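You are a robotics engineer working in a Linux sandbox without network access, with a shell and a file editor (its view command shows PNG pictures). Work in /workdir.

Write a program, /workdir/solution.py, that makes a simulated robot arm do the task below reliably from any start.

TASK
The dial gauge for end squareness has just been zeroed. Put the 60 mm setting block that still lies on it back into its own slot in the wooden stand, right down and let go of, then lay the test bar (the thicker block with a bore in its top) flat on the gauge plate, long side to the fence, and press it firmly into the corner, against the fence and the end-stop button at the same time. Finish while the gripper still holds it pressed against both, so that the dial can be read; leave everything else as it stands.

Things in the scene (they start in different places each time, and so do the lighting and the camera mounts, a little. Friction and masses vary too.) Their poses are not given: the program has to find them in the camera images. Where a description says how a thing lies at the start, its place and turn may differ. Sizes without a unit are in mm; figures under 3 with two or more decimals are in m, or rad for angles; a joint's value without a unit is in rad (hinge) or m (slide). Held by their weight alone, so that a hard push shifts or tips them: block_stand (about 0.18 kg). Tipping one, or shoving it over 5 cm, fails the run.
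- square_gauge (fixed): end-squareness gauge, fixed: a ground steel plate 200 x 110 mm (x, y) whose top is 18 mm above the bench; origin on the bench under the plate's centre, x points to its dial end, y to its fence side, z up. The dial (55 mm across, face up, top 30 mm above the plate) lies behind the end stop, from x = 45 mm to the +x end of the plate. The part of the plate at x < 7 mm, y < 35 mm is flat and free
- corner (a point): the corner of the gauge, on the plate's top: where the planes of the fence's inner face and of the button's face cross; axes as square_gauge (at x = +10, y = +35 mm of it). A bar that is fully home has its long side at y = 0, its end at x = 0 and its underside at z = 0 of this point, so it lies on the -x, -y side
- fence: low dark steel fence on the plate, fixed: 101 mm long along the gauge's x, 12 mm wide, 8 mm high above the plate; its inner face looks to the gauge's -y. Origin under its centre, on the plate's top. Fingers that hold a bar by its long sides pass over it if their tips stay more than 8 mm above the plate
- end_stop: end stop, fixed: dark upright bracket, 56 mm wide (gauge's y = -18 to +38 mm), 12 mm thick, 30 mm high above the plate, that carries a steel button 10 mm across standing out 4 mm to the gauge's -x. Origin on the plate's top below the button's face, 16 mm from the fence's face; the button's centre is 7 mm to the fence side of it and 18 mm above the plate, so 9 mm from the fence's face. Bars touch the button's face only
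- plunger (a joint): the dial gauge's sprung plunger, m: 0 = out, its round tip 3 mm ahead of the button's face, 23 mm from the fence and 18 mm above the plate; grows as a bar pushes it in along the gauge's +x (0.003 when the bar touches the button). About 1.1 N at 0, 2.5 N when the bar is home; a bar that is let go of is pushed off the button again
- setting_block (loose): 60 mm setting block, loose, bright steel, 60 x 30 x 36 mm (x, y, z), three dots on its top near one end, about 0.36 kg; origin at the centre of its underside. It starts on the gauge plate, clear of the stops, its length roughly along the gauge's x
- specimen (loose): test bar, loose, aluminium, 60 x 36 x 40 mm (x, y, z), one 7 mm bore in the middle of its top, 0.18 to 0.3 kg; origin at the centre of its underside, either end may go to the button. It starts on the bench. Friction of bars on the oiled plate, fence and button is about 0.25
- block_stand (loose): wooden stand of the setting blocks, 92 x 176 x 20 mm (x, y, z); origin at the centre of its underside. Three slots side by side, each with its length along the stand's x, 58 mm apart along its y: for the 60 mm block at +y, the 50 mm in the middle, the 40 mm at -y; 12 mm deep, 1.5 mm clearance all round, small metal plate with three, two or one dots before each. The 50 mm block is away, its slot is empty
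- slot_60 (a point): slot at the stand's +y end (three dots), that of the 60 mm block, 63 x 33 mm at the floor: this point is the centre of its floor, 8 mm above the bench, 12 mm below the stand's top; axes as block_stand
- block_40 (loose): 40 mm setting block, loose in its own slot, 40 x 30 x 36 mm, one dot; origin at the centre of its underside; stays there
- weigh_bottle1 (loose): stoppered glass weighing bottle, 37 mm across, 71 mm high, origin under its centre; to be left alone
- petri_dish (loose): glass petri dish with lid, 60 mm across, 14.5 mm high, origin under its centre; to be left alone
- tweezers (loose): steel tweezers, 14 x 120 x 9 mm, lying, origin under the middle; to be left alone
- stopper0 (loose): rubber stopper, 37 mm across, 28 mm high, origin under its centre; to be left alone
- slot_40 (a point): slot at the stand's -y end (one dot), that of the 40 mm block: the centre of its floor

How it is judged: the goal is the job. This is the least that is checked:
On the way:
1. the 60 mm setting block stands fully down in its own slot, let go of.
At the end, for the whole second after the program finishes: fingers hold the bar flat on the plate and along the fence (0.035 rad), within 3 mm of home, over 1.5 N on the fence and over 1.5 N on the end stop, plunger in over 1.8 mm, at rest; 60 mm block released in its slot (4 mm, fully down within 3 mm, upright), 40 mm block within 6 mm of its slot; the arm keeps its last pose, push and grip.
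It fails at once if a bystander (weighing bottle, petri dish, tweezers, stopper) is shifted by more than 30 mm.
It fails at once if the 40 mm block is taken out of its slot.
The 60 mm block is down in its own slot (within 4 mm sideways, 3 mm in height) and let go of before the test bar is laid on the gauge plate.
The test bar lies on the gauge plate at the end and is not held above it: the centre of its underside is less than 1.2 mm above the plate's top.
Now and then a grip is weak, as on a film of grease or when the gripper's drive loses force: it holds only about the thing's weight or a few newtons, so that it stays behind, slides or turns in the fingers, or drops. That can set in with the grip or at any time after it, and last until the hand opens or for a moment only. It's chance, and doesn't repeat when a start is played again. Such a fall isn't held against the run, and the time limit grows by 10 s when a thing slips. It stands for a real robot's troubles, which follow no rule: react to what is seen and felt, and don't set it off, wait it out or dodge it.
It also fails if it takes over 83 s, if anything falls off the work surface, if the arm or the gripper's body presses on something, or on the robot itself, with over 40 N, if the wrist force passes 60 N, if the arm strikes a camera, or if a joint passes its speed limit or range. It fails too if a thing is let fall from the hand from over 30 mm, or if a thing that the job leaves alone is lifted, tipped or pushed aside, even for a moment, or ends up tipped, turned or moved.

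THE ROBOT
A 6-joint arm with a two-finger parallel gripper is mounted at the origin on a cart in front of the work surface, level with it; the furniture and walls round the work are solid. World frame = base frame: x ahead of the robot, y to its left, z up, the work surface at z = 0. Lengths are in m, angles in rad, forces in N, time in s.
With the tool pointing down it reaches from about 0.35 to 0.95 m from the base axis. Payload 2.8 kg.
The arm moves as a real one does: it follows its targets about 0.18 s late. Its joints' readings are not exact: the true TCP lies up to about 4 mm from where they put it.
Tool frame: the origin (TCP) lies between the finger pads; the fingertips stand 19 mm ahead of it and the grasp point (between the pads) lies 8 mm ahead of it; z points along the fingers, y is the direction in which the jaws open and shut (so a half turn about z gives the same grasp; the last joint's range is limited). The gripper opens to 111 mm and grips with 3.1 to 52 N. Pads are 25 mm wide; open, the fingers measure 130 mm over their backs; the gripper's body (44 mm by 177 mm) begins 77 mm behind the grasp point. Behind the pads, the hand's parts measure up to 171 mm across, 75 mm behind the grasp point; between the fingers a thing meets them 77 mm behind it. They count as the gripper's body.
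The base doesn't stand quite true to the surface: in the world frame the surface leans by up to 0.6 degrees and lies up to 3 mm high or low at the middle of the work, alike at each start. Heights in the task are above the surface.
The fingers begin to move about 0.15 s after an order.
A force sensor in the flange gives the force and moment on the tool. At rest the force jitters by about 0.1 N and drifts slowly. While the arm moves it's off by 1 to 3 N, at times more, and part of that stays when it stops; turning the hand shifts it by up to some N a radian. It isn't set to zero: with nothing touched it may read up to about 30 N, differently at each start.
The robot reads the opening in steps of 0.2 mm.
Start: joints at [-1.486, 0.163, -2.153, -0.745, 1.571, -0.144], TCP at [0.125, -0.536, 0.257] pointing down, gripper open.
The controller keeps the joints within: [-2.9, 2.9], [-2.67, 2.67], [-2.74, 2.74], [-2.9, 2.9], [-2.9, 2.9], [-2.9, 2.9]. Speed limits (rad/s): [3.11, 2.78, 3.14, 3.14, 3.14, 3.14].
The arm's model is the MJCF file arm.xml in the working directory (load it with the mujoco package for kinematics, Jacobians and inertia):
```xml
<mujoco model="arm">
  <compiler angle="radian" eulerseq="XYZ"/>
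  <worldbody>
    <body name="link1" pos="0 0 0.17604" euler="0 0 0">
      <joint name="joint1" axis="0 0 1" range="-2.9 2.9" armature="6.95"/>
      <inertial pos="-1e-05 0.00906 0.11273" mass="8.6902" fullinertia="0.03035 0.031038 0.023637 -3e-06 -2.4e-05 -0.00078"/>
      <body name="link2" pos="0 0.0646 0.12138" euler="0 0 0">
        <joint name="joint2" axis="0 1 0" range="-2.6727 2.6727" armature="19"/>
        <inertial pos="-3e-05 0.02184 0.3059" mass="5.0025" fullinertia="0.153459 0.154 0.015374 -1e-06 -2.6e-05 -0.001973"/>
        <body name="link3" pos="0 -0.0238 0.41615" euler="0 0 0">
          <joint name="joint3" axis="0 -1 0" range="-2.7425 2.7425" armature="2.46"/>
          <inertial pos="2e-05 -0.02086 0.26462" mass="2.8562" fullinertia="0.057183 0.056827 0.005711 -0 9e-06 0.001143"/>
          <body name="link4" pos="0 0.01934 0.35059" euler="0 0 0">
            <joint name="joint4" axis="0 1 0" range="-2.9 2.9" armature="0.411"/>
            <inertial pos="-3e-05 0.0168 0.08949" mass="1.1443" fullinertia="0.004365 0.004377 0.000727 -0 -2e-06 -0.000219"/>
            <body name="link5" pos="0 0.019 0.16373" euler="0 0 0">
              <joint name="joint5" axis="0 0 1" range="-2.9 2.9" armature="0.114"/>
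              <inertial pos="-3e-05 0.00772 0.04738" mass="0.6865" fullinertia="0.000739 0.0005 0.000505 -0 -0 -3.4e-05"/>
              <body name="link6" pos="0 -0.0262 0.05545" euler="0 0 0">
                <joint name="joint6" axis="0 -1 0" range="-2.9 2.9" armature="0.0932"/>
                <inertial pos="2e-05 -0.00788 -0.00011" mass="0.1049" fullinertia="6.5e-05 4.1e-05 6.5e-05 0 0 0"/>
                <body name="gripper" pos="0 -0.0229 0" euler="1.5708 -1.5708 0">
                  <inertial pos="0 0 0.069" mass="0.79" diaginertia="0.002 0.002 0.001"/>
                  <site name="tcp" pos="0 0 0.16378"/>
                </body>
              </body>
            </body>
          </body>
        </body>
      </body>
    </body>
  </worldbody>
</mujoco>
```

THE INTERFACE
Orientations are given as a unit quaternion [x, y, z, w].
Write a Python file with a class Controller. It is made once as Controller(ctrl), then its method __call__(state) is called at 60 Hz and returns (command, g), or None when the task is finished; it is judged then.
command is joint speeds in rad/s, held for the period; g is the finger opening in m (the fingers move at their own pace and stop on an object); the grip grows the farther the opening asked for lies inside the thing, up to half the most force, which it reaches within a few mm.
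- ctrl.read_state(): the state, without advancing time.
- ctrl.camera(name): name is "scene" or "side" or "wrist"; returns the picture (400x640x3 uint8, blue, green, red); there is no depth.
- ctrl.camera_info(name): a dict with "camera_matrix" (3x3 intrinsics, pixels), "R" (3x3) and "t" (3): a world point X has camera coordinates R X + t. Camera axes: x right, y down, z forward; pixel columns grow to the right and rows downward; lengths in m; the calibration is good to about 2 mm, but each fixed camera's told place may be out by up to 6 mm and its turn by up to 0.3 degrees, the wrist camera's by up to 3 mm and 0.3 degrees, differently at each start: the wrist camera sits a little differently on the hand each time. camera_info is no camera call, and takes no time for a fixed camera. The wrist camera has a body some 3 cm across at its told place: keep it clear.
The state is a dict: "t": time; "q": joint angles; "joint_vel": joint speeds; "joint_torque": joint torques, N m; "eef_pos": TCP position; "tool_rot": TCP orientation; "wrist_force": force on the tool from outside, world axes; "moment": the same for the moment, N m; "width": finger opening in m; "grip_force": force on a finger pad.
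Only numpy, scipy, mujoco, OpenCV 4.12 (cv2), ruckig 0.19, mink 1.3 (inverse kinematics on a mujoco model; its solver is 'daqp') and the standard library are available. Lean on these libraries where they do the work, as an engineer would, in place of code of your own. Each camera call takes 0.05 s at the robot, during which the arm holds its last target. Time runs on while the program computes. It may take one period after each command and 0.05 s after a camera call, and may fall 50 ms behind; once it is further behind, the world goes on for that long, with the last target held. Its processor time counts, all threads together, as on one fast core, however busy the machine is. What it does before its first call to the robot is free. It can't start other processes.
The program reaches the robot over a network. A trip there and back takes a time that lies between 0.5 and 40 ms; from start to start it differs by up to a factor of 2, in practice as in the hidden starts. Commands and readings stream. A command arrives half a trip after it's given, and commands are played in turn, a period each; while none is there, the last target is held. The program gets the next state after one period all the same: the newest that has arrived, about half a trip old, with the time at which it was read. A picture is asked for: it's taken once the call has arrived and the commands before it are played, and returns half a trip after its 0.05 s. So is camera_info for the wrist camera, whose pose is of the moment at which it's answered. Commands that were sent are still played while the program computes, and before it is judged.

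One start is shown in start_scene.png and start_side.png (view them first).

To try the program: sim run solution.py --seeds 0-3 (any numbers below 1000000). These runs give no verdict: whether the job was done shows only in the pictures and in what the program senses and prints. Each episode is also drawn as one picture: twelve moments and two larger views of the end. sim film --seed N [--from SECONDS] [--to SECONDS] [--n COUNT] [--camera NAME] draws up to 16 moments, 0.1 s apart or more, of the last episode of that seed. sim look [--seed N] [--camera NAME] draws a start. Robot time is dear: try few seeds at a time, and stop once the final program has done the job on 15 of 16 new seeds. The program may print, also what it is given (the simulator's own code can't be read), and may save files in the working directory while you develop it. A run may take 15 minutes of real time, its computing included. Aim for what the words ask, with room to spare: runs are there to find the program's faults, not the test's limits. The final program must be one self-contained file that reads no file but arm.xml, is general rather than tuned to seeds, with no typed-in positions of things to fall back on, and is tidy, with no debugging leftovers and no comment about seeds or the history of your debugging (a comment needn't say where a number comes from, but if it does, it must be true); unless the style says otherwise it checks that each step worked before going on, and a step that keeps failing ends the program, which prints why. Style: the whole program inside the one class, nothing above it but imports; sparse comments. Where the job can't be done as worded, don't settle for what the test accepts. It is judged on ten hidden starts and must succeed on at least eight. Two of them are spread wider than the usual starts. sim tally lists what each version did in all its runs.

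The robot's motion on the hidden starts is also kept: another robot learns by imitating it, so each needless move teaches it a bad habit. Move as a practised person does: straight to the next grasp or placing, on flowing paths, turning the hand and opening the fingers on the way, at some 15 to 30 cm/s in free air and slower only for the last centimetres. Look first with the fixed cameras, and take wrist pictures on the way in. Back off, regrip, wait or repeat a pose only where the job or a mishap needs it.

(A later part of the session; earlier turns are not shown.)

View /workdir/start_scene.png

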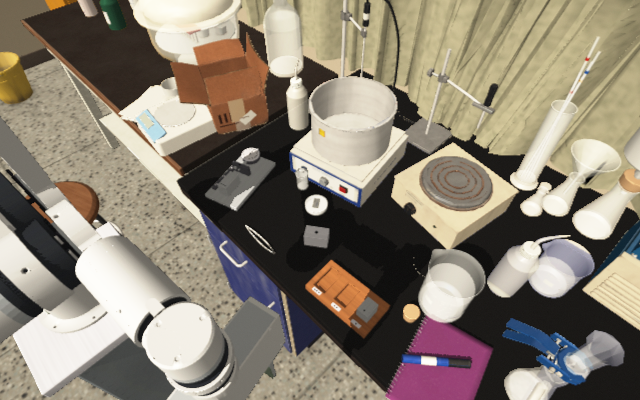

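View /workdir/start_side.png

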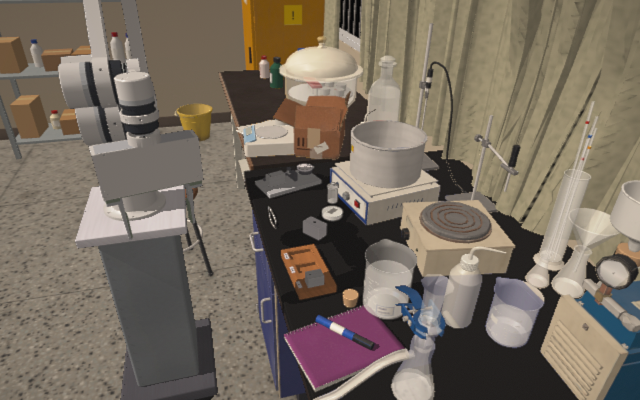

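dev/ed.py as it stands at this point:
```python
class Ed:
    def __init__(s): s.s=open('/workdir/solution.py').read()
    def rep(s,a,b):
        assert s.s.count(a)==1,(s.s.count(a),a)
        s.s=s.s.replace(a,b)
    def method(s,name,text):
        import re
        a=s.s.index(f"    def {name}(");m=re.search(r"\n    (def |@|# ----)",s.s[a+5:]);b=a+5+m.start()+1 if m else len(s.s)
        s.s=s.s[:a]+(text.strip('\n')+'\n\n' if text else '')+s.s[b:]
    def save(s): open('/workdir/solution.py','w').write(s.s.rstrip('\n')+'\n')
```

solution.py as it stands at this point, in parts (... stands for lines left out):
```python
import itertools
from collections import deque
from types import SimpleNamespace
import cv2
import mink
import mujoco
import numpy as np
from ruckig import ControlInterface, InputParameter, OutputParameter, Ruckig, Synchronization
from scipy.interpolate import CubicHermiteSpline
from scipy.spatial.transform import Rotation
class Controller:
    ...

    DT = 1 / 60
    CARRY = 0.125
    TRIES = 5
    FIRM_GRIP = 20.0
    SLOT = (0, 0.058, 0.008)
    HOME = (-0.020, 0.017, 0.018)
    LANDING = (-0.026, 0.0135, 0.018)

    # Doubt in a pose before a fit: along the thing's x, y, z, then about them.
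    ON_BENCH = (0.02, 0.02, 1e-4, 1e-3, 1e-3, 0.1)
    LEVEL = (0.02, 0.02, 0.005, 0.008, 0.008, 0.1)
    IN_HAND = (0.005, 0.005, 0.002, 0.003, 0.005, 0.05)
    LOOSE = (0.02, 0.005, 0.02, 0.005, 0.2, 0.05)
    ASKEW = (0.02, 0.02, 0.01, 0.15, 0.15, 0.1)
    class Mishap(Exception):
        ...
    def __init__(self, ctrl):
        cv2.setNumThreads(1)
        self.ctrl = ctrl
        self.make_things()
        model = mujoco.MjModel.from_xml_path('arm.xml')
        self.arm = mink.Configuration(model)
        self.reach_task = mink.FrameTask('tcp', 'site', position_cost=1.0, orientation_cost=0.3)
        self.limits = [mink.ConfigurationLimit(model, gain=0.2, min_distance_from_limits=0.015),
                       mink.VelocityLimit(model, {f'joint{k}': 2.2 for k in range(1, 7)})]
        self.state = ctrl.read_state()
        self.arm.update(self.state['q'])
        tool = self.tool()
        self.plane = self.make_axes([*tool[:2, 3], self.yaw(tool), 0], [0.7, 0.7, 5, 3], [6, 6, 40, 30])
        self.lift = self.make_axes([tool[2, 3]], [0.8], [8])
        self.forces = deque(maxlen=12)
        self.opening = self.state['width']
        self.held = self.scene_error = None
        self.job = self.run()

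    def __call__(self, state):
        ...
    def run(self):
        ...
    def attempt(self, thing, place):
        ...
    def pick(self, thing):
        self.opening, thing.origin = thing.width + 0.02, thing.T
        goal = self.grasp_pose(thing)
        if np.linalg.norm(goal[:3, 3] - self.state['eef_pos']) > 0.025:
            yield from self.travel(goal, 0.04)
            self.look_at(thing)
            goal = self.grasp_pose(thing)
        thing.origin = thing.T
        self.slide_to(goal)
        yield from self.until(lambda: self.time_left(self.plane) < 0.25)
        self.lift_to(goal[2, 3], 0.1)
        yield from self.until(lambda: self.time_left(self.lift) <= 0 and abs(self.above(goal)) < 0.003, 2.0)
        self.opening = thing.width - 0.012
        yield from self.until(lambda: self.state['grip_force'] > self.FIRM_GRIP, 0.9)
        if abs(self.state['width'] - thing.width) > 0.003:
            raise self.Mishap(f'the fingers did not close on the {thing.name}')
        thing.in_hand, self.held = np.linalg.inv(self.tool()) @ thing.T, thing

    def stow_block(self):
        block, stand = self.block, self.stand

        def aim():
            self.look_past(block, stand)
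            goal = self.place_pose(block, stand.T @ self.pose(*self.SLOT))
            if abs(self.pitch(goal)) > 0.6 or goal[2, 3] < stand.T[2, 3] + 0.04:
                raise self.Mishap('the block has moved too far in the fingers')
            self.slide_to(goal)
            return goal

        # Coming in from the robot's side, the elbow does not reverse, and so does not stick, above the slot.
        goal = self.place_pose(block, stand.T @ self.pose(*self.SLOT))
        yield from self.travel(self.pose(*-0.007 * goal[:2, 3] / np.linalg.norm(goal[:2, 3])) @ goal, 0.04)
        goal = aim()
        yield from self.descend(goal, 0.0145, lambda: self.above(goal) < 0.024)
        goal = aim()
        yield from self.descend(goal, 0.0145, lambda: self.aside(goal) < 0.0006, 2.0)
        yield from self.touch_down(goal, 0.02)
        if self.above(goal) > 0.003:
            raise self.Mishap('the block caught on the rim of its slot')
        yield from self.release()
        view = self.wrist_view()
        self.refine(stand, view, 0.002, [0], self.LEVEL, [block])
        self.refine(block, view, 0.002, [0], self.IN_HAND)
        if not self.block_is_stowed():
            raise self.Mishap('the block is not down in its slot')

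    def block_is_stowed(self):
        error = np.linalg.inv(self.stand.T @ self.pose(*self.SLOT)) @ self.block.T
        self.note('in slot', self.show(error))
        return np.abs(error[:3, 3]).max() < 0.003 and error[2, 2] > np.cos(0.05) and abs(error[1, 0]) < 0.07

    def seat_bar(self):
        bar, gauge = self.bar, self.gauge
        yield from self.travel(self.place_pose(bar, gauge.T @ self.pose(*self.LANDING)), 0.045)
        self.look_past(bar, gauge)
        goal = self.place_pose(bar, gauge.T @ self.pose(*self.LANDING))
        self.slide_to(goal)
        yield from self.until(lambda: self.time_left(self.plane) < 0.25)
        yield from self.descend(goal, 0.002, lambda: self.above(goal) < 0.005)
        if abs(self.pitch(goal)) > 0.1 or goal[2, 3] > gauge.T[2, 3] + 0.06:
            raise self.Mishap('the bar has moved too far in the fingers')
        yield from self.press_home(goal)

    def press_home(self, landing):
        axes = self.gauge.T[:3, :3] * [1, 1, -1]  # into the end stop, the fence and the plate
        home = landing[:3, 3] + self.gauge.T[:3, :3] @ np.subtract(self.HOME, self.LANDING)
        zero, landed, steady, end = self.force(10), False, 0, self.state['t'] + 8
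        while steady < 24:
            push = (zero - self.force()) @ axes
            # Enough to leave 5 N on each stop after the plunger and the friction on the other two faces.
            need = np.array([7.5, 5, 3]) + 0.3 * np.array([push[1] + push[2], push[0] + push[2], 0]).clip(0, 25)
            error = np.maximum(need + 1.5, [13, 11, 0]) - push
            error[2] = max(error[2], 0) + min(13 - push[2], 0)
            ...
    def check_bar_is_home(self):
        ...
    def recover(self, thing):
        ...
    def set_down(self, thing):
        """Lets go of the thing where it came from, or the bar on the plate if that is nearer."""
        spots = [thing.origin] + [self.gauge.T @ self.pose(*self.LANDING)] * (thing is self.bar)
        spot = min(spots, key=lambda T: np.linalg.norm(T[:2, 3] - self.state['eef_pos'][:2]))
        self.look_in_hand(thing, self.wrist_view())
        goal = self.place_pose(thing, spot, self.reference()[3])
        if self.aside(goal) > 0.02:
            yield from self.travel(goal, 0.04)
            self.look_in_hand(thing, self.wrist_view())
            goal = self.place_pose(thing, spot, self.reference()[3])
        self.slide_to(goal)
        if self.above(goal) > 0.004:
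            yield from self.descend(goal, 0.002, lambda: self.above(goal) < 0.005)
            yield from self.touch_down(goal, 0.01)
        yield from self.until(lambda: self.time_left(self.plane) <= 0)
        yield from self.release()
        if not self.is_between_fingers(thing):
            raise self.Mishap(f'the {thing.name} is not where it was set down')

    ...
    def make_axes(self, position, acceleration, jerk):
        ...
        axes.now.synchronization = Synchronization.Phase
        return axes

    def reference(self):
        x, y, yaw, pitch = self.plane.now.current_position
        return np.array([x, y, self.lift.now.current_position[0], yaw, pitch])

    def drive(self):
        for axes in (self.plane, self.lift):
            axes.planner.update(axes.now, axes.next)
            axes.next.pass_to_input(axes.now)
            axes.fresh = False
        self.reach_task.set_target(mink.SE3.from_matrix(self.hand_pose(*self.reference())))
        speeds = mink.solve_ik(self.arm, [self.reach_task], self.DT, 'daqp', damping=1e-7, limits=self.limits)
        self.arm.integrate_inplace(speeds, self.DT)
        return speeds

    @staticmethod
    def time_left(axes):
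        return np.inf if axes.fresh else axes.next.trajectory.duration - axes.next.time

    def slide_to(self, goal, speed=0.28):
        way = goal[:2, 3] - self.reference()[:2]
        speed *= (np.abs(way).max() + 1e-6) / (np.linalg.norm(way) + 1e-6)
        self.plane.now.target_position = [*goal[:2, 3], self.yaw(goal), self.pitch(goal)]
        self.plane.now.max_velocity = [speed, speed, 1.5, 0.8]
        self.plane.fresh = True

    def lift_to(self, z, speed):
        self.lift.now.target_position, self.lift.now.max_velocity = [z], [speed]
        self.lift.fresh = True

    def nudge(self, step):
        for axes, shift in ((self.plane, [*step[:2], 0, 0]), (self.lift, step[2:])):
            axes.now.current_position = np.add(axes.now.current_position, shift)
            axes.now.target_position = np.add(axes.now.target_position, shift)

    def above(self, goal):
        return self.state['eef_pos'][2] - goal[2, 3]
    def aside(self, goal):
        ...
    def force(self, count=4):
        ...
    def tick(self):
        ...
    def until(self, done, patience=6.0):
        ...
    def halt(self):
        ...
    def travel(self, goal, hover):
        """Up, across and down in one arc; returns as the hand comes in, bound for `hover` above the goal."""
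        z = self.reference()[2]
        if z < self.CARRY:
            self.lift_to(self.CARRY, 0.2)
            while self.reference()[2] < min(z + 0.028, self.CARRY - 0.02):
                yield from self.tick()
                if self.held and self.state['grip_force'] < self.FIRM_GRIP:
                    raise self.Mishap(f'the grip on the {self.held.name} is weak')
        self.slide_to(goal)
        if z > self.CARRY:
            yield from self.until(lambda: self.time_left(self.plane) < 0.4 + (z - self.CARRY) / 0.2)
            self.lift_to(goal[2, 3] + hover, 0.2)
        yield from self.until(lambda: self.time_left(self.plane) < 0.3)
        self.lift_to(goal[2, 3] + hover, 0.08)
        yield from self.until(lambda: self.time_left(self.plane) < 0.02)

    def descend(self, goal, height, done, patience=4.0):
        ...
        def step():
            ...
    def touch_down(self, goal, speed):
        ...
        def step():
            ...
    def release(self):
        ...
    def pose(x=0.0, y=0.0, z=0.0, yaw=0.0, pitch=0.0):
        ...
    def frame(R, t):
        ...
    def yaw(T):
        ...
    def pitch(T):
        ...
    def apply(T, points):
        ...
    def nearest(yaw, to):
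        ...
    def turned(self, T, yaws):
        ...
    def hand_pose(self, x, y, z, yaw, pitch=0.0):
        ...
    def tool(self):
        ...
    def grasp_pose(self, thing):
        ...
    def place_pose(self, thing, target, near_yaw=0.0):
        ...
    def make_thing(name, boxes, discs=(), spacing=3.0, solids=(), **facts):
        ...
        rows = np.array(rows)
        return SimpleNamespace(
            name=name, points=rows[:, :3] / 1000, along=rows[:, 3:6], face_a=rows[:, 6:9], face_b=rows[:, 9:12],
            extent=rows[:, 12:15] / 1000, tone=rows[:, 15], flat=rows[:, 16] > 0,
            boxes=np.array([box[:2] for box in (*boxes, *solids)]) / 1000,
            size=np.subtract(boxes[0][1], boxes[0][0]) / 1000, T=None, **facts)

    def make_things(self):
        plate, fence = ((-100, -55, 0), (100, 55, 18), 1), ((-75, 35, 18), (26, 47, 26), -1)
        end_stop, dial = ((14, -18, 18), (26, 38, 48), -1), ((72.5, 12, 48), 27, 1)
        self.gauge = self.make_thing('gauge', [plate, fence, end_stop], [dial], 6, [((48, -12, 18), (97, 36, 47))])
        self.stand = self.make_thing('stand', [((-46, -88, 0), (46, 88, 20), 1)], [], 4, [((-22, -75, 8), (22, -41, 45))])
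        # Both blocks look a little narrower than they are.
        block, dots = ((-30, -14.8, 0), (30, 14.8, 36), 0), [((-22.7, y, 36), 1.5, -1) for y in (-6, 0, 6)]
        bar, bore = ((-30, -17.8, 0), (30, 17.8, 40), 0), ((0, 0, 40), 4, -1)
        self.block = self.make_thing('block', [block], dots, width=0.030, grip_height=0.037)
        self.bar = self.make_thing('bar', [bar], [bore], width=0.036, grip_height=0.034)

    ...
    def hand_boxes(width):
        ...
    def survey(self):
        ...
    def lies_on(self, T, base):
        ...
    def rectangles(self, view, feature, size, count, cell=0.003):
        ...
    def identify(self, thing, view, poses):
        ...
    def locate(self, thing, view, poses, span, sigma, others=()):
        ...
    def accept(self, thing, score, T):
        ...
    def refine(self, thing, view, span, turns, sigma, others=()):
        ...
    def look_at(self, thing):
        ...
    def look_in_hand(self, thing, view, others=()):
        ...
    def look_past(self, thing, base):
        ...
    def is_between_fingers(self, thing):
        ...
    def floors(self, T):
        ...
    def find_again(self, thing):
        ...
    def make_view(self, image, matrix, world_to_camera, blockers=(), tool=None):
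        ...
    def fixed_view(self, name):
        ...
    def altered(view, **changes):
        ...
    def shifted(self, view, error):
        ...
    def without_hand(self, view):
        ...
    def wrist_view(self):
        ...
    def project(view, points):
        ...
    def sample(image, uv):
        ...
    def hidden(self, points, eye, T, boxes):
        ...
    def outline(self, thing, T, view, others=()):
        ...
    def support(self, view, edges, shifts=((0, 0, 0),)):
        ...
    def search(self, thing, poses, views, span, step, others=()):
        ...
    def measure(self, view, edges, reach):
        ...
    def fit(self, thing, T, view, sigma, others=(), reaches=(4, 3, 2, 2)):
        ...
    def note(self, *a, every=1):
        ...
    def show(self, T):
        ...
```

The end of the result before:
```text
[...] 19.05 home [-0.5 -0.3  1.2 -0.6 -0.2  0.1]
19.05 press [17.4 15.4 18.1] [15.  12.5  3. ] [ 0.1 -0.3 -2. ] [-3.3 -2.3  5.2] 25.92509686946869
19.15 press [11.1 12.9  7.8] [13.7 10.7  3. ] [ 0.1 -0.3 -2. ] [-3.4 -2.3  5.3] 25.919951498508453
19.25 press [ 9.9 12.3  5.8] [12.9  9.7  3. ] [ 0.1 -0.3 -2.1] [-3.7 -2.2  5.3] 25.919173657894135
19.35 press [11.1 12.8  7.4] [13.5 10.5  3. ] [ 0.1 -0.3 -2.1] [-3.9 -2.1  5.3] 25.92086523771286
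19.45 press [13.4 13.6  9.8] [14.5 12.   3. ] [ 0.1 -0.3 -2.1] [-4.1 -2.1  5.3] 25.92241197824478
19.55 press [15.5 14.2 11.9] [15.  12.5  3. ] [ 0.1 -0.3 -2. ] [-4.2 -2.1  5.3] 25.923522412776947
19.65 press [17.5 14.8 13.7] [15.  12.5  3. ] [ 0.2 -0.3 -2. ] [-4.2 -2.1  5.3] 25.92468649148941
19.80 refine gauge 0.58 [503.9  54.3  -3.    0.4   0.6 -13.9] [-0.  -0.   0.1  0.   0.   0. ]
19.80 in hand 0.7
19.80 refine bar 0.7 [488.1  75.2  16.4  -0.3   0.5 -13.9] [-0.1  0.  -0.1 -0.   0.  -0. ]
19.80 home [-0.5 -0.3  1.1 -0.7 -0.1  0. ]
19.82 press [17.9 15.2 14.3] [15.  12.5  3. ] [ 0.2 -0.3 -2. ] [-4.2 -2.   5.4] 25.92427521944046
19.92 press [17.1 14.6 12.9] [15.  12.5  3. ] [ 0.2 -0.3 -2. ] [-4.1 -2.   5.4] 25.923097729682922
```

```bash
cd /workdir; python - <<'E'
import sys;sys.path.insert(0,'dev')
from ed import Ed
e=Ed()
e.rep("    LANDING = (-0.026, 0.0135, 0.018)\n","""    LANDING = (-0.0265, 0.013, 0.018)
    PRESS = np.array([15.0, 13.0, 7.0])  # on the end stop, the fence and the plate

    # The first three joints: servo stiffness (N m/rad), and a little less than their dry friction (N m).
    STIFFNESS = np.array([4000.0, 4700.0, 2200.0])
    FRICTION = np.array([11.0, 17.0, 8.5])
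""")
e.rep("        self.forces = deque(maxlen=12)\n","        self.lift_speeds, self.lean, self.lean_speed = (0.1, 0.1), np.zeros(6), None\n        self.forces = deque(maxlen=12)\n")
e.method('drive','''
    def drive(self):
        now = self.lift.now
        wanted = np.clip(3.5 * abs(now.target_position[0] - now.current_position[0]), *self.lift_speeds)
        now.max_velocity = [max(wanted, abs(now.current_velocity[0]) - 0.5 * self.DT)]
        for axes in (self.plane, self.lift):
            axes.planner.update(axes.now, axes.next)
            axes.next.pass_to_input(axes.now)
            axes.fresh = False
        self.reach_task.set_target(mink.SE3.from_matrix(self.hand_pose(*self.reference())))
        speeds = mink.solve_ik(self.arm, [self.reach_task], self.DT, 'daqp', damping=1e-7, limits=self.limits)
        self.arm.integrate_inplace(speeds, self.DT)
        lean_speed, self.lean_speed = -4 * self.lean if self.lean_speed is None else self.lean_speed, None
        self.lean += lean_speed * self.DT
        return speeds + lean_speed

    def lean_towards(self, wanted, push):
        """Steers each of the big joints to its share of the wanted push, crossing the band in which it sticks quickly."""
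        arm = mink.Configuration(self.arm.model, self.state['q'])
        levers = np.zeros((3, 6))
        mujoco.mj_forward(arm.model, arm.data)
        mujoco.mj_jacSite(arm.model, arm.data, levers, None, arm.model.site('tcp').id)
        error = ((wanted - push) @ levers)[:3]
        friction = (self.state['joint_torque'] - arm.data.qfrc_bias - push @ levers)[:3]
        slack = np.maximum(self.FRICTION - np.sign(error) * friction, 0) * np.clip(np.abs(error) / 0.5 - 1, 0, 1)
        self.lean_speed = np.r_[2.0 * (error + np.sign(error) * slack) / self.STIFFNESS, 0, 0, 0]
''')
e.method('lift_to','''
    def lift_to(self, z, speed, end_speed=None):
        self.lift.now.target_position, self.lift_speeds = [z], (end_speed or speed, speed)
        self.lift.fresh = True
''')
e.method('nudge','')
e.method('descend','')
e.rep('''            self.lift_to(goal[2, 3] + hover, 0.2)
        yield from self.until(lambda: self.time_left(self.plane) < 0.3)
        self.lift_to(goal[2, 3] + hover, 0.08)''','''            self.lift_to(goal[2, 3] + hover, 0.2, 0.05)
        yield from self.until(lambda: self.time_left(self.plane) < 0.3)
        self.lift_to(goal[2, 3] + hover, 0.1, 0.05)''')
e.rep("self.lift_to(goal[2, 3], 0.1)","self.lift_to(goal[2, 3], 0.12, 0.04)")
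e.method('touch_down','''
    def touch_down(self, goal):
        zero = self.force(10)[2]

        def landed():
            speed = np.clip(4 * (self.reference()[2] - goal[2, 3]), 0.005, 0.022)
            self.lift_to(goal[2, 3] - 0.004, speed)
            self.note('down', (self.state['eef_pos'] - goal[:3, 3]) * 1000, round(self.force()[2] - zero, 1), every=6)
            return self.force()[2] - zero > 2.5 or self.above(goal) < -0.003
        yield from self.until(landed, 3.0)
        self.lift_to(self.state['eef_pos'][2], 0.02)
''')
e.rep('''            self.slide_to(goal)
            return goal
''','''            self.slide_to(goal)
            self.lift_to(goal[2, 3] + 0.014, 0.1, 0.022)
            return goal
''')
e.rep('''        yield from self.descend(goal, 0.0145, lambda: self.above(goal) < 0.024)
        goal = aim()
        yield from self.descend(goal, 0.0145, lambda: self.aside(goal) < 0.0006, 2.0)
        yield from self.touch_down(goal, 0.02)
''','''        yield from self.until(lambda: self.reference()[2] < goal[2, 3] + 0.026)
        goal = aim()
        yield from self.until(lambda: self.reference()[2] < goal[2, 3] + 0.0155 and self.aside(goal) < 0.0007, 2.0)
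        yield from self.touch_down(goal)
''')
e.rep('''            yield from self.descend(goal, 0.002, lambda: self.above(goal) < 0.005)
            yield from self.touch_down(goal, 0.01)
''','''            self.lift_to(goal[2, 3] + 0.002, 0.1, 0.02)
            yield from self.until(lambda: self.above(goal) < 0.008)
            yield from self.touch_down(goal)
''')
e.method('seat_bar','''
    def seat_bar(self):
        bar, gauge = self.bar, self.gauge
        yield from self.travel(self.place_pose(bar, gauge.T @ self.pose(*self.LANDING)), 0.045)
        self.look_past(bar, gauge)
        goal = self.place_pose(bar, gauge.T @ self.pose(*self.LANDING))
        if abs(self.pitch(goal)) > 0.1 or not 0.047 < goal[2, 3] - gauge.T[2, 3] < 0.06:
            raise self.Mishap('the bar has moved too far in the fingers')
        self.slide_to(goal)
        yield from self.until(lambda: self.time_left(self.plane) < 0.25)
        self.lift_to(goal[2, 3] + 0.001, 0.1, 0.008)
        yield from self.until(lambda: self.reference()[2] < goal[2, 3] + 0.006)
        home = self.place_pose(bar, gauge.T @ self.pose(*self.HOME))
        self.slide_to(self.pose(*0.3 * (goal - home)[:3, 3]) @ home, 0.012)
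        yield from self.until(lambda: max(self.time_left(self.plane), self.time_left(self.lift)) <= 0)
        yield from self.press_home(home)
''')
e.method('press_home','''
    def press_home(self, home):
        axes = self.gauge.T[:3, :3] * [1, 1, -1]
        zero, wanted, steady, end = self.force(12), self.PRESS * [0, 0, 1], 0, self.state['t'] + 8
        while steady < 30:
            push = (zero - self.force()) @ axes
            if push[2] > 3:
                wanted = self.PRESS
            # Enough to leave 4 N on each stop after the plunger and the friction on the other two faces.
            need = [6.5 + 0.3 * (push[1] + abs(push[2])), 4 + 0.3 * (push[0] + abs(push[2])), 2]
            pressed = (push > np.maximum(need, self.PRESS - 4)).all() and push.max() < 25
            steady = steady + 1 if pressed else 0
            self.lean_towards(axes @ wanted, axes @ push)
            self.lean_speed *= steady < 6
            self.note('press', push, np.array(need), (self.state['eef_pos'] - home[:3, 3]) @ axes * 1000, self.lean[:3] * 1000, round(self.state['grip_force']), every=6)
            if ((self.state['eef_pos'] - home[:3, 3]) @ axes).max() > 0.004 or self.state['grip_force'] < self.FIRM_GRIP / 2:
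                raise self.Mishap('the bar slides in the fingers')
            if self.state['t'] > end:
                raise self.Mishap('the push on the bar does not settle')
            yield from self.tick()
            if steady == 20:
                self.check_bar_is_home()
''')
e.rep("((-100, -55, 0), (100, 55, 18), 1)","((-99.8, -54.8, 0), (99.8, 54.8, 18), 1)")
e.rep("((-30, -17.8, 0), (30, 17.8, 40), 0)","((-30, -17.9, 0), (30, 17.9, 40), 0)")
e.rep("        # Both blocks look a little narrower than they are.\n","")
e.rep("    def make_things(self):\n","    def make_things(self):\n        # The sizes are those that the pictures show, which for the metal parts are a trifle under the true ones.\n")
e.save()
E
cat > dev/ps.py <<'E'
# local stand-in: arm with dry friction, PD servo and delay pushing a sphere into a corner
import sys;sys.path.insert(0,'.')
from solution import *
np.set_printoptions(precision=1,suppress=True,linewidth=200)
def trial(xy,yaw,seed,verbose=False):
    rng=np.random.default_rng(seed);fr=np.array([14,21.5,10.4,4.3,1,.7])*rng.uniform(.88,1.15,6);kp=np.array([4000,4700,2200,700,320,400]);kd=np.array([180,280,100,17,8,5])
    x=open('arm.xml').read().replace('<worldbody>',f'<option timestep="0.00208333333" integrator="implicitfast" cone="elliptic" noslip_iterations="5"/><default><geom friction=".25" solref=".006 1"/></default><worldbody><body pos="{xy[0]} {xy[1]} .052" euler="0 0 {yaw}"><geom type="box" size=".01 .05 .05" pos=".02 0 0"/><geom type="box" size=".05 .01 .05" pos="0 .02 0"/><geom type="box" size=".05 .05 .01" pos="0 0 -.02"/></body>').replace('<site name="tcp" pos="0 0 0.16378"/>','<site name="tcp" pos="0 0 0.16378"/><geom size=".01" pos="0 0 0.16378" mass="0"/>')
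    m=mujoco.MjModel.from_xml_string(x);m.dof_frictionloss[:]=fr;m.dof_damping[:]=kd;d=mujoco.MjData(m)
    class F:
        def read_state(s): return dict(q=np.array([0,.7,-2.3,-1.4,1.57,0]),eef_pos=np.zeros(3),tool_rot=[1,0,0,0],width=.036)
    C=Controller(F());C.gauge.T=C.pose(*xy,0,yaw);home=C.hand_pose(*xy,.052,yaw);start=C.pose(*(C.gauge.T[:3,:3]@(np.array([-.002,-.0012,.001])+rng.uniform(-.0008,.0008,3))))@home
    C.reach_task.set_target(mink.SE3.from_matrix(start))
    for _ in range(300): C.arm.integrate_inplace(mink.solve_ik(C.arm,[C.reach_task],C.DT,'daqp',damping=1e-7,limits=C.limits),C.DT)
    C.plane.now.current_position=C.plane.now.target_position=[*start[:2,3],yaw,0];C.lift.now.current_position=C.lift.now.target_position=[start[2,3]]
    d.qpos[:]=C.arm.q;I=fr*rng.uniform(-.9,.9,6);cmd=C.arm.q.copy();r=cmd.copy();Q=deque([cmd.copy()]*8);C.check_bar_is_home=lambda:0;C.job=C.press_home(home);tau=np.zeros(6);peak=0
    mujoco.mj_forward(m,d);tau=d.qfrc_bias+I
    if verbose: C.note=lambda *a,every=1:print(round(d.time,2),*a) if round(d.time*60)%6==0 else 0
    for k in range(700):
        Fw=np.zeros(3);N=np.zeros(3)
        for i in range(d.ncon):
            f=np.zeros(6);mujoco.mj_contactForce(m,d,i,f);c=d.contact[i];w=c.frame.reshape(3,3).T@f[:3];Fw+=w if c.geom2==3 else -w;N[min(c.geom1,c.geom2)]=f[0]
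        peak=max(peak,np.linalg.norm(Fw))
        try: o=C(dict(t=d.time,q=d.qpos.copy(),eef_pos=d.site_xpos[0].copy(),wrist_force=Fw+rng.normal(0,.3,3),joint_torque=tau,width=.036,grip_force=26))
        except C.Mishap as e: return str(e)
        if o is None: return round(d.time,1),round(peak),N
        cmd=cmd+o[0]/60;Q.append(cmd);u=Q.popleft()
        for _ in range(8):
            r+=(u-r)*.00208/.08;d.qfrc_applied[:]=d.qfrc_bias+kp*(r-d.qpos)+I;mujoco.mj_step(m,d);tau=d.qfrc_applied-kd*d.qvel
for xy,yaw in (((.48,-.42),.27),((.48,.07),-.24),((.44,.03),.3),((.55,-.4),-.3),((.46,-.45),.5)):
    print(xy,yaw,[trial(xy,yaw,s) for s in range(5)])
trial((.48,-.42),.27,0,True)
E
python dev/ps.py
```

```text
(0.48, -0.42) 0.27 [(6.6, 19, array([13.4, 11. ,  0. ])), (6.1, 28, array([13. , 11.2,  0. ])), (6.8, 29, array([12.9, 11.4,  0. ])), (7.4, 31, array([13.3, 11.6,  0. ])), (6.2, 31, array([13.9, 11.3,  0. ]))]
(0.48, 0.07) -0.24 [(6.6, 19, array([15.3,  8.8,  0. ])), (7.5, 27, array([15.7,  8.1,  0. ])), (6.6, 26, array([14.8,  7.7,  0. ])), (7.7, 28, array([14.9,  7.7,  0. ])), (7.1, 25, array([14.2, 12.3,  0. ]))]
(0.44, 0.03) 0.3 [(7.4, 17, array([14.3, 14. ,  0. ])), 'the push on the bar does not settle', 'the push on the bar does not settle', 'the push on the bar does not settle', 'the push on the bar does not settle']
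(0.55, -0.4) -0.3 [(5.3, 24, array([14.9, 14.3,  0. ])), (7.0, 23, array([15.3, 12.2,  0. ])), (7.0, 22, array([16.8, 14.7,  0. ])), (7.7, 24, array([17.2, 14.6,  0. ])), (6.6, 23, array([16.3, 11.8,  0. ]))]
(0.46, -0.45) 0.5 [(6.6, 42, array([13.5, 10.2,  0. ])), (5.5, 26, array([13. , 11.5,  0. ])), (5.0, 27, array([13. , 11.1,  0. ])), (5.7, 30, array([13.1, 11.8,  0. ])), (5.2, 26, array([12.5, 13.3,  0. ]))]
0.0 press [0. 0. 0.] [6.5 4.  2. ] [-1.8 -0.8 -1.1] [0. 0. 0.] 26
0.1 press [-0.2 -0.1  0.1] [6.5 4.  2. ] [-1.8 -0.8 -1.1] [ 0.   0.4 -0.2] 26
0.2 press [-0.4 -0.3  0.3] [6.5 4.  2. ] [-1.8 -0.8 -1.1] [ 0.   0.8 -0.5] 26
0.3 press [-0.2 -0.2  0.3] [6.5 4.  2. ] [-1.8 -0.8 -1.1] [ 0.   1.2 -0.7] 26
0.4 press [-0.2 -0.2  0.2] [6.5 4.  2. ] [-1.8 -0.8 -1.1] [ 0.   1.5 -0.9] 26
0.5 press [-0.  -0.   0.2] [6.5 4.  2. ] [-1.9 -0.8 -1. ] [ 0.   1.7 -1.1] 26
0.6 press [-0.3 -0.1  0.2] [6.5 4.  2. ] [-1.9 -0.7 -1. ] [ 0.   1.9 -1.3] 26
0.7 press [-0.3 -0.4  0.2] [6.4 4.  2. ] [-2.  -0.6 -0.9] [ 0.1  2.1 -1.5] 26
0.8 press [-0.1 -0.2 -0.2] [6.5 4.  2. ] [-2.  -0.5 -0.8] [ 0.1  2.3 -1.8] 26
0.9 press [-0.5 -0.   0.1] [6.5 3.9 2. ] [-2.1 -0.3 -0.7] [ 0.1  2.5 -2. ] 26
1.0 press [-0.3  0.1 -0. ] [6.5 3.9 2. ] [-2.1 -0.2 -0.5] [ 0.1  2.6 -2.2] 26
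1.1 press [-0.3 -0.2  0.2] [6.5 4.  2. ] [-2.2 -0.  -0.3] [ 0.1  2.8 -2.4] 26
1.2 press [-0.9  2.6  0.3] [7.4 3.8 2. ] [-2.4  0.  -0.2] [ 0.1  3.  -2.5] 26
1.3 press [-2.5  8.9  0.9] [9.4 3.5 2. ] [-2.5  0.  -0.1] [-0.5  3.1 -2.1] 26
1.4 press [-2.2 10.   1.4] [9.9 3.8 2. ] [-2.5  0.  -0.1] [-1.6  3.2 -0.6] 26
1.5 press [-2.3  9.6  1.1] [9.7 3.6 2. ] [-2.5  0.  -0.1] [-2.7  3.2  0.8] 26
1.6 press [-1.3  7.9  1.7] [9.4 4.1 2. ] [-2.5  0.  -0.1] [-3.6  3.3  2.1] 26
1.7 press [-1.3  8.3  1.9] [9.6 4.2 2. ] [-2.6  0.  -0.1] [-4.3  3.4  3. ] 26
1.8 press [-1.3  8.4  1.9] [9.6 4.2 2. ] [-2.6  0.  -0. ] [-4.9  3.4  3.8] 26
1.9 press [-1.9  8.3  1.7] [9.5 3.9 2. ] [-2.6  0.  -0. ] [-5.2  3.5  4.3] 26
2.0 press [-2.1  1.9  6.8] [9.1 5.4 2. ] [-2.6  0.   0. ] [-4.3  3.5  3.9] 26
2.1 press [-1.6  1.3  7. ] [9.  5.6 2. ] [-2.6  0.   0. ] [-2.7  3.5  2.3] 26
2.2 press [-1.9  1.8  6.6] [9.  5.4 2. ] [-2.6  0.   0. ] [-1.2  3.6  0.7] 26
2.3 press [-2.1  3.6  6.3] [9.5 5.3 2. ] [-2.6  0.   0. ] [ 0.1  3.6 -0.7] 26
2.4 press [-3.   6.6  5.9] [10.3  4.9  2. ] [-2.6  0.   0. ] [ 1.1  3.6 -0.7] 26
2.5 press [-3.1  8.9  5.4] [10.8  4.7  2. ] [-2.6  0.   0. ] [ 1.9  3.6 -0.1] 26
2.6 press [-2.9 10.   5.1] [11.   4.7  2. ] [-2.6  0.   0. ] [2.4 3.6 0.8] 26
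2.7 press [-2.2 11.7  3.6] [11.1  4.4  2. ] [-2.6  0.  -0. ] [2.9 3.6 1.5] 26
2.8 press [-4.2 17.5 -0.5] [11.9  2.9  2. ] [-2.6  0.  -0. ] [3.4 3.7 2.2] 26
2.9 press [-3.  18.7 -0.6] [12.3  3.3  2. ] [-2.6  0.  -0. ] [3.8 3.7 2.7] 26
3.0 press [-0.8 17.3  0. ] [11.7  3.8  2. ] [-2.6  0.  -0. ] [4.2 3.8 3.1] 26
3.1 press [ 1.7 15.3  1.8] [11.6  5.   2. ] [-2.6  0.  -0. ] [4.5 3.9 3.4] 26
3.2 press [ 3.2 15.1  1.8] [11.6  5.5  2. ] [-2.6  0.  -0. ] [4.8 3.9 3.6] 26
3.3 press [ 3.4 15.4  1.2] [11.5  5.4  2. ] [-2.6  0.  -0. ] [5.1 4.  3.8] 26
3.4 press [ 3.9 15.8  0.6] [11.4  5.3  2. ] [-2.4  0.  -0. ] [5.3 4.1 4. ] 26
3.5 press [ 3.9 16.3  0.2] [11.4  5.2  2. ] [-2.3  0.  -0. ] [5.6 4.2 4.1] 26
3.6 press [ 4.  16.4  0.5] [11.6  5.4  2. ] [-2.1  0.  -0. ] [5.8 4.3 4.3] 26
3.7 press [ 4.1 16.3  1.1] [11.7  5.5  2. ] [-2.  0. -0.] [6.1 4.4 4.5] 26
3.8 press [ 4.  16.7  0.1] [11.5  5.2  2. ] [-1.9  0.  -0. ] [6.3 4.5 4.7] 26
3.9 press [ 4.  17.   0.1] [11.6  5.2  2. ] [-1.7  0.  -0. ] [6.5 4.6 4.9] 26
4.0 press [ 4.3 17.   0. ] [11.6  5.3  2. ] [-1.6  0.  -0. ] [6.7 4.7 5.1] 26
4.1 press [ 4.2 16.8  0.1] [11.6  5.3  2. ] [-1.4  0.  -0. ] [7.  4.8 5.3] 26
4.2 press [ 4.1 17.3  0.3] [11.8  5.3  2. ] [-1.3  0.  -0. ] [7.2 4.9 5.5] 26
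4.3 press [ 4.1 17.2 -0.1] [11.7  5.3  2. ] [-1.1  0.  -0. ] [7.4 5.  5.7] 26
4.4 press [ 4.1 17.2 -0. ] [11.7  5.3  2. ] [-1.  0. -0.] [7.6 5.1 5.9] 26
4.5 press [ 4.1 17.1 -0.1] [11.7  5.3  2. ] [-0.8  0.  -0. ] [7.8 5.2 6.1] 26
4.6 press [ 4.1 17.1 -0. ] [11.6  5.2  2. ] [-0.7  0.  -0. ] [8.  5.3 6.3] 26
4.7 press [ 4.  17.  -0.1] [11.6  5.2  2. ] [-0.5  0.  -0. ] [8.3 5.4 6.5] 26
4.8 press [ 4.3 17.1 -0. ] [11.6  5.3  2. ] [-0.4  0.  -0. ] [8.5 5.5 6.7] 26
4.9 press [ 4.2 17.1 -0.1] [11.7  5.3  2. ] [-0.2  0.  -0.1] [8.7 5.6 6.9] 26
5.0 press [ 4.  16.9 -0.2] [11.6  5.3  2. ] [-0.   0.  -0.1] [8.9 5.7 7.1] 26
5.1 press [ 7.5 11.8  3. ] [10.9  7.2  2. ] [ 0.   0.  -0.1] [9.1 5.8 7.2] 26
5.2 press [ 8.7 11.6  3.9] [11.1  7.8  2. ] [ 0.   0.  -0.1] [9.4 5.8 7.2] 26
5.3 press [ 9.9 10.6  4.8] [11.1  8.4  2. ] [ 0.   0.  -0.1] [9.5 5.9 7.1] 26
5.4 press [10.6 10.2  5.5] [11.2  8.8  2. ] [ 0.   0.  -0.1] [9.7 6.  6.2] 26
5.5 press [10.8 10.6  5.5] [11.3  8.9  2. ] [ 0.  0. -0.] [9.9 6.  5.7] 26
5.6 press [11.2 11.   6. ] [11.6  9.2  2. ] [ 0.  0. -0.] [10.   6.   5.5] 26
5.7 press [11.5 11.4  6. ] [11.7  9.3  2. ] [ 0.  0. -0.] [10.1  6.1  5.5] 26
5.8 press [11.8 11.8  6. ] [11.9  9.4  2. ] [ 0.  0. -0.] [10.3  6.1  5.5] 26
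5.9 press [12.1 12.   5.8] [11.8  9.4  2. ] [ 0.  0. -0.] [10.4  6.1  5.5] 26
6.0 press [11.7 12.3  6.4] [12.1  9.4  2. ] [ 0.  0. -0.] [10.5  6.1  5.5] 26
6.1 press [12.1 12.3  6.1] [12.   9.5  2. ] [ 0.  0. -0.] [10.6  6.1  5.5] 26
6.2 press [12.3 12.4  6. ] [12.   9.5  2. ] [ 0.  0. -0.] [10.6  6.2  5.5] 26
6.3 press [12.8 12.5  6. ] [12.   9.6  2. ] [ 0.  0. -0.] [10.6  6.2  5.5] 26
6.4 press [12.7 12.4  6.1] [12.1  9.6  2. ] [ 0.  0. -0.] [10.6  6.2  5.5] 26
6.5 press [12.8 12.   6. ] [11.9  9.7  2. ] [ 0.  0. -0.] [10.6  6.2  5.5] 26
```

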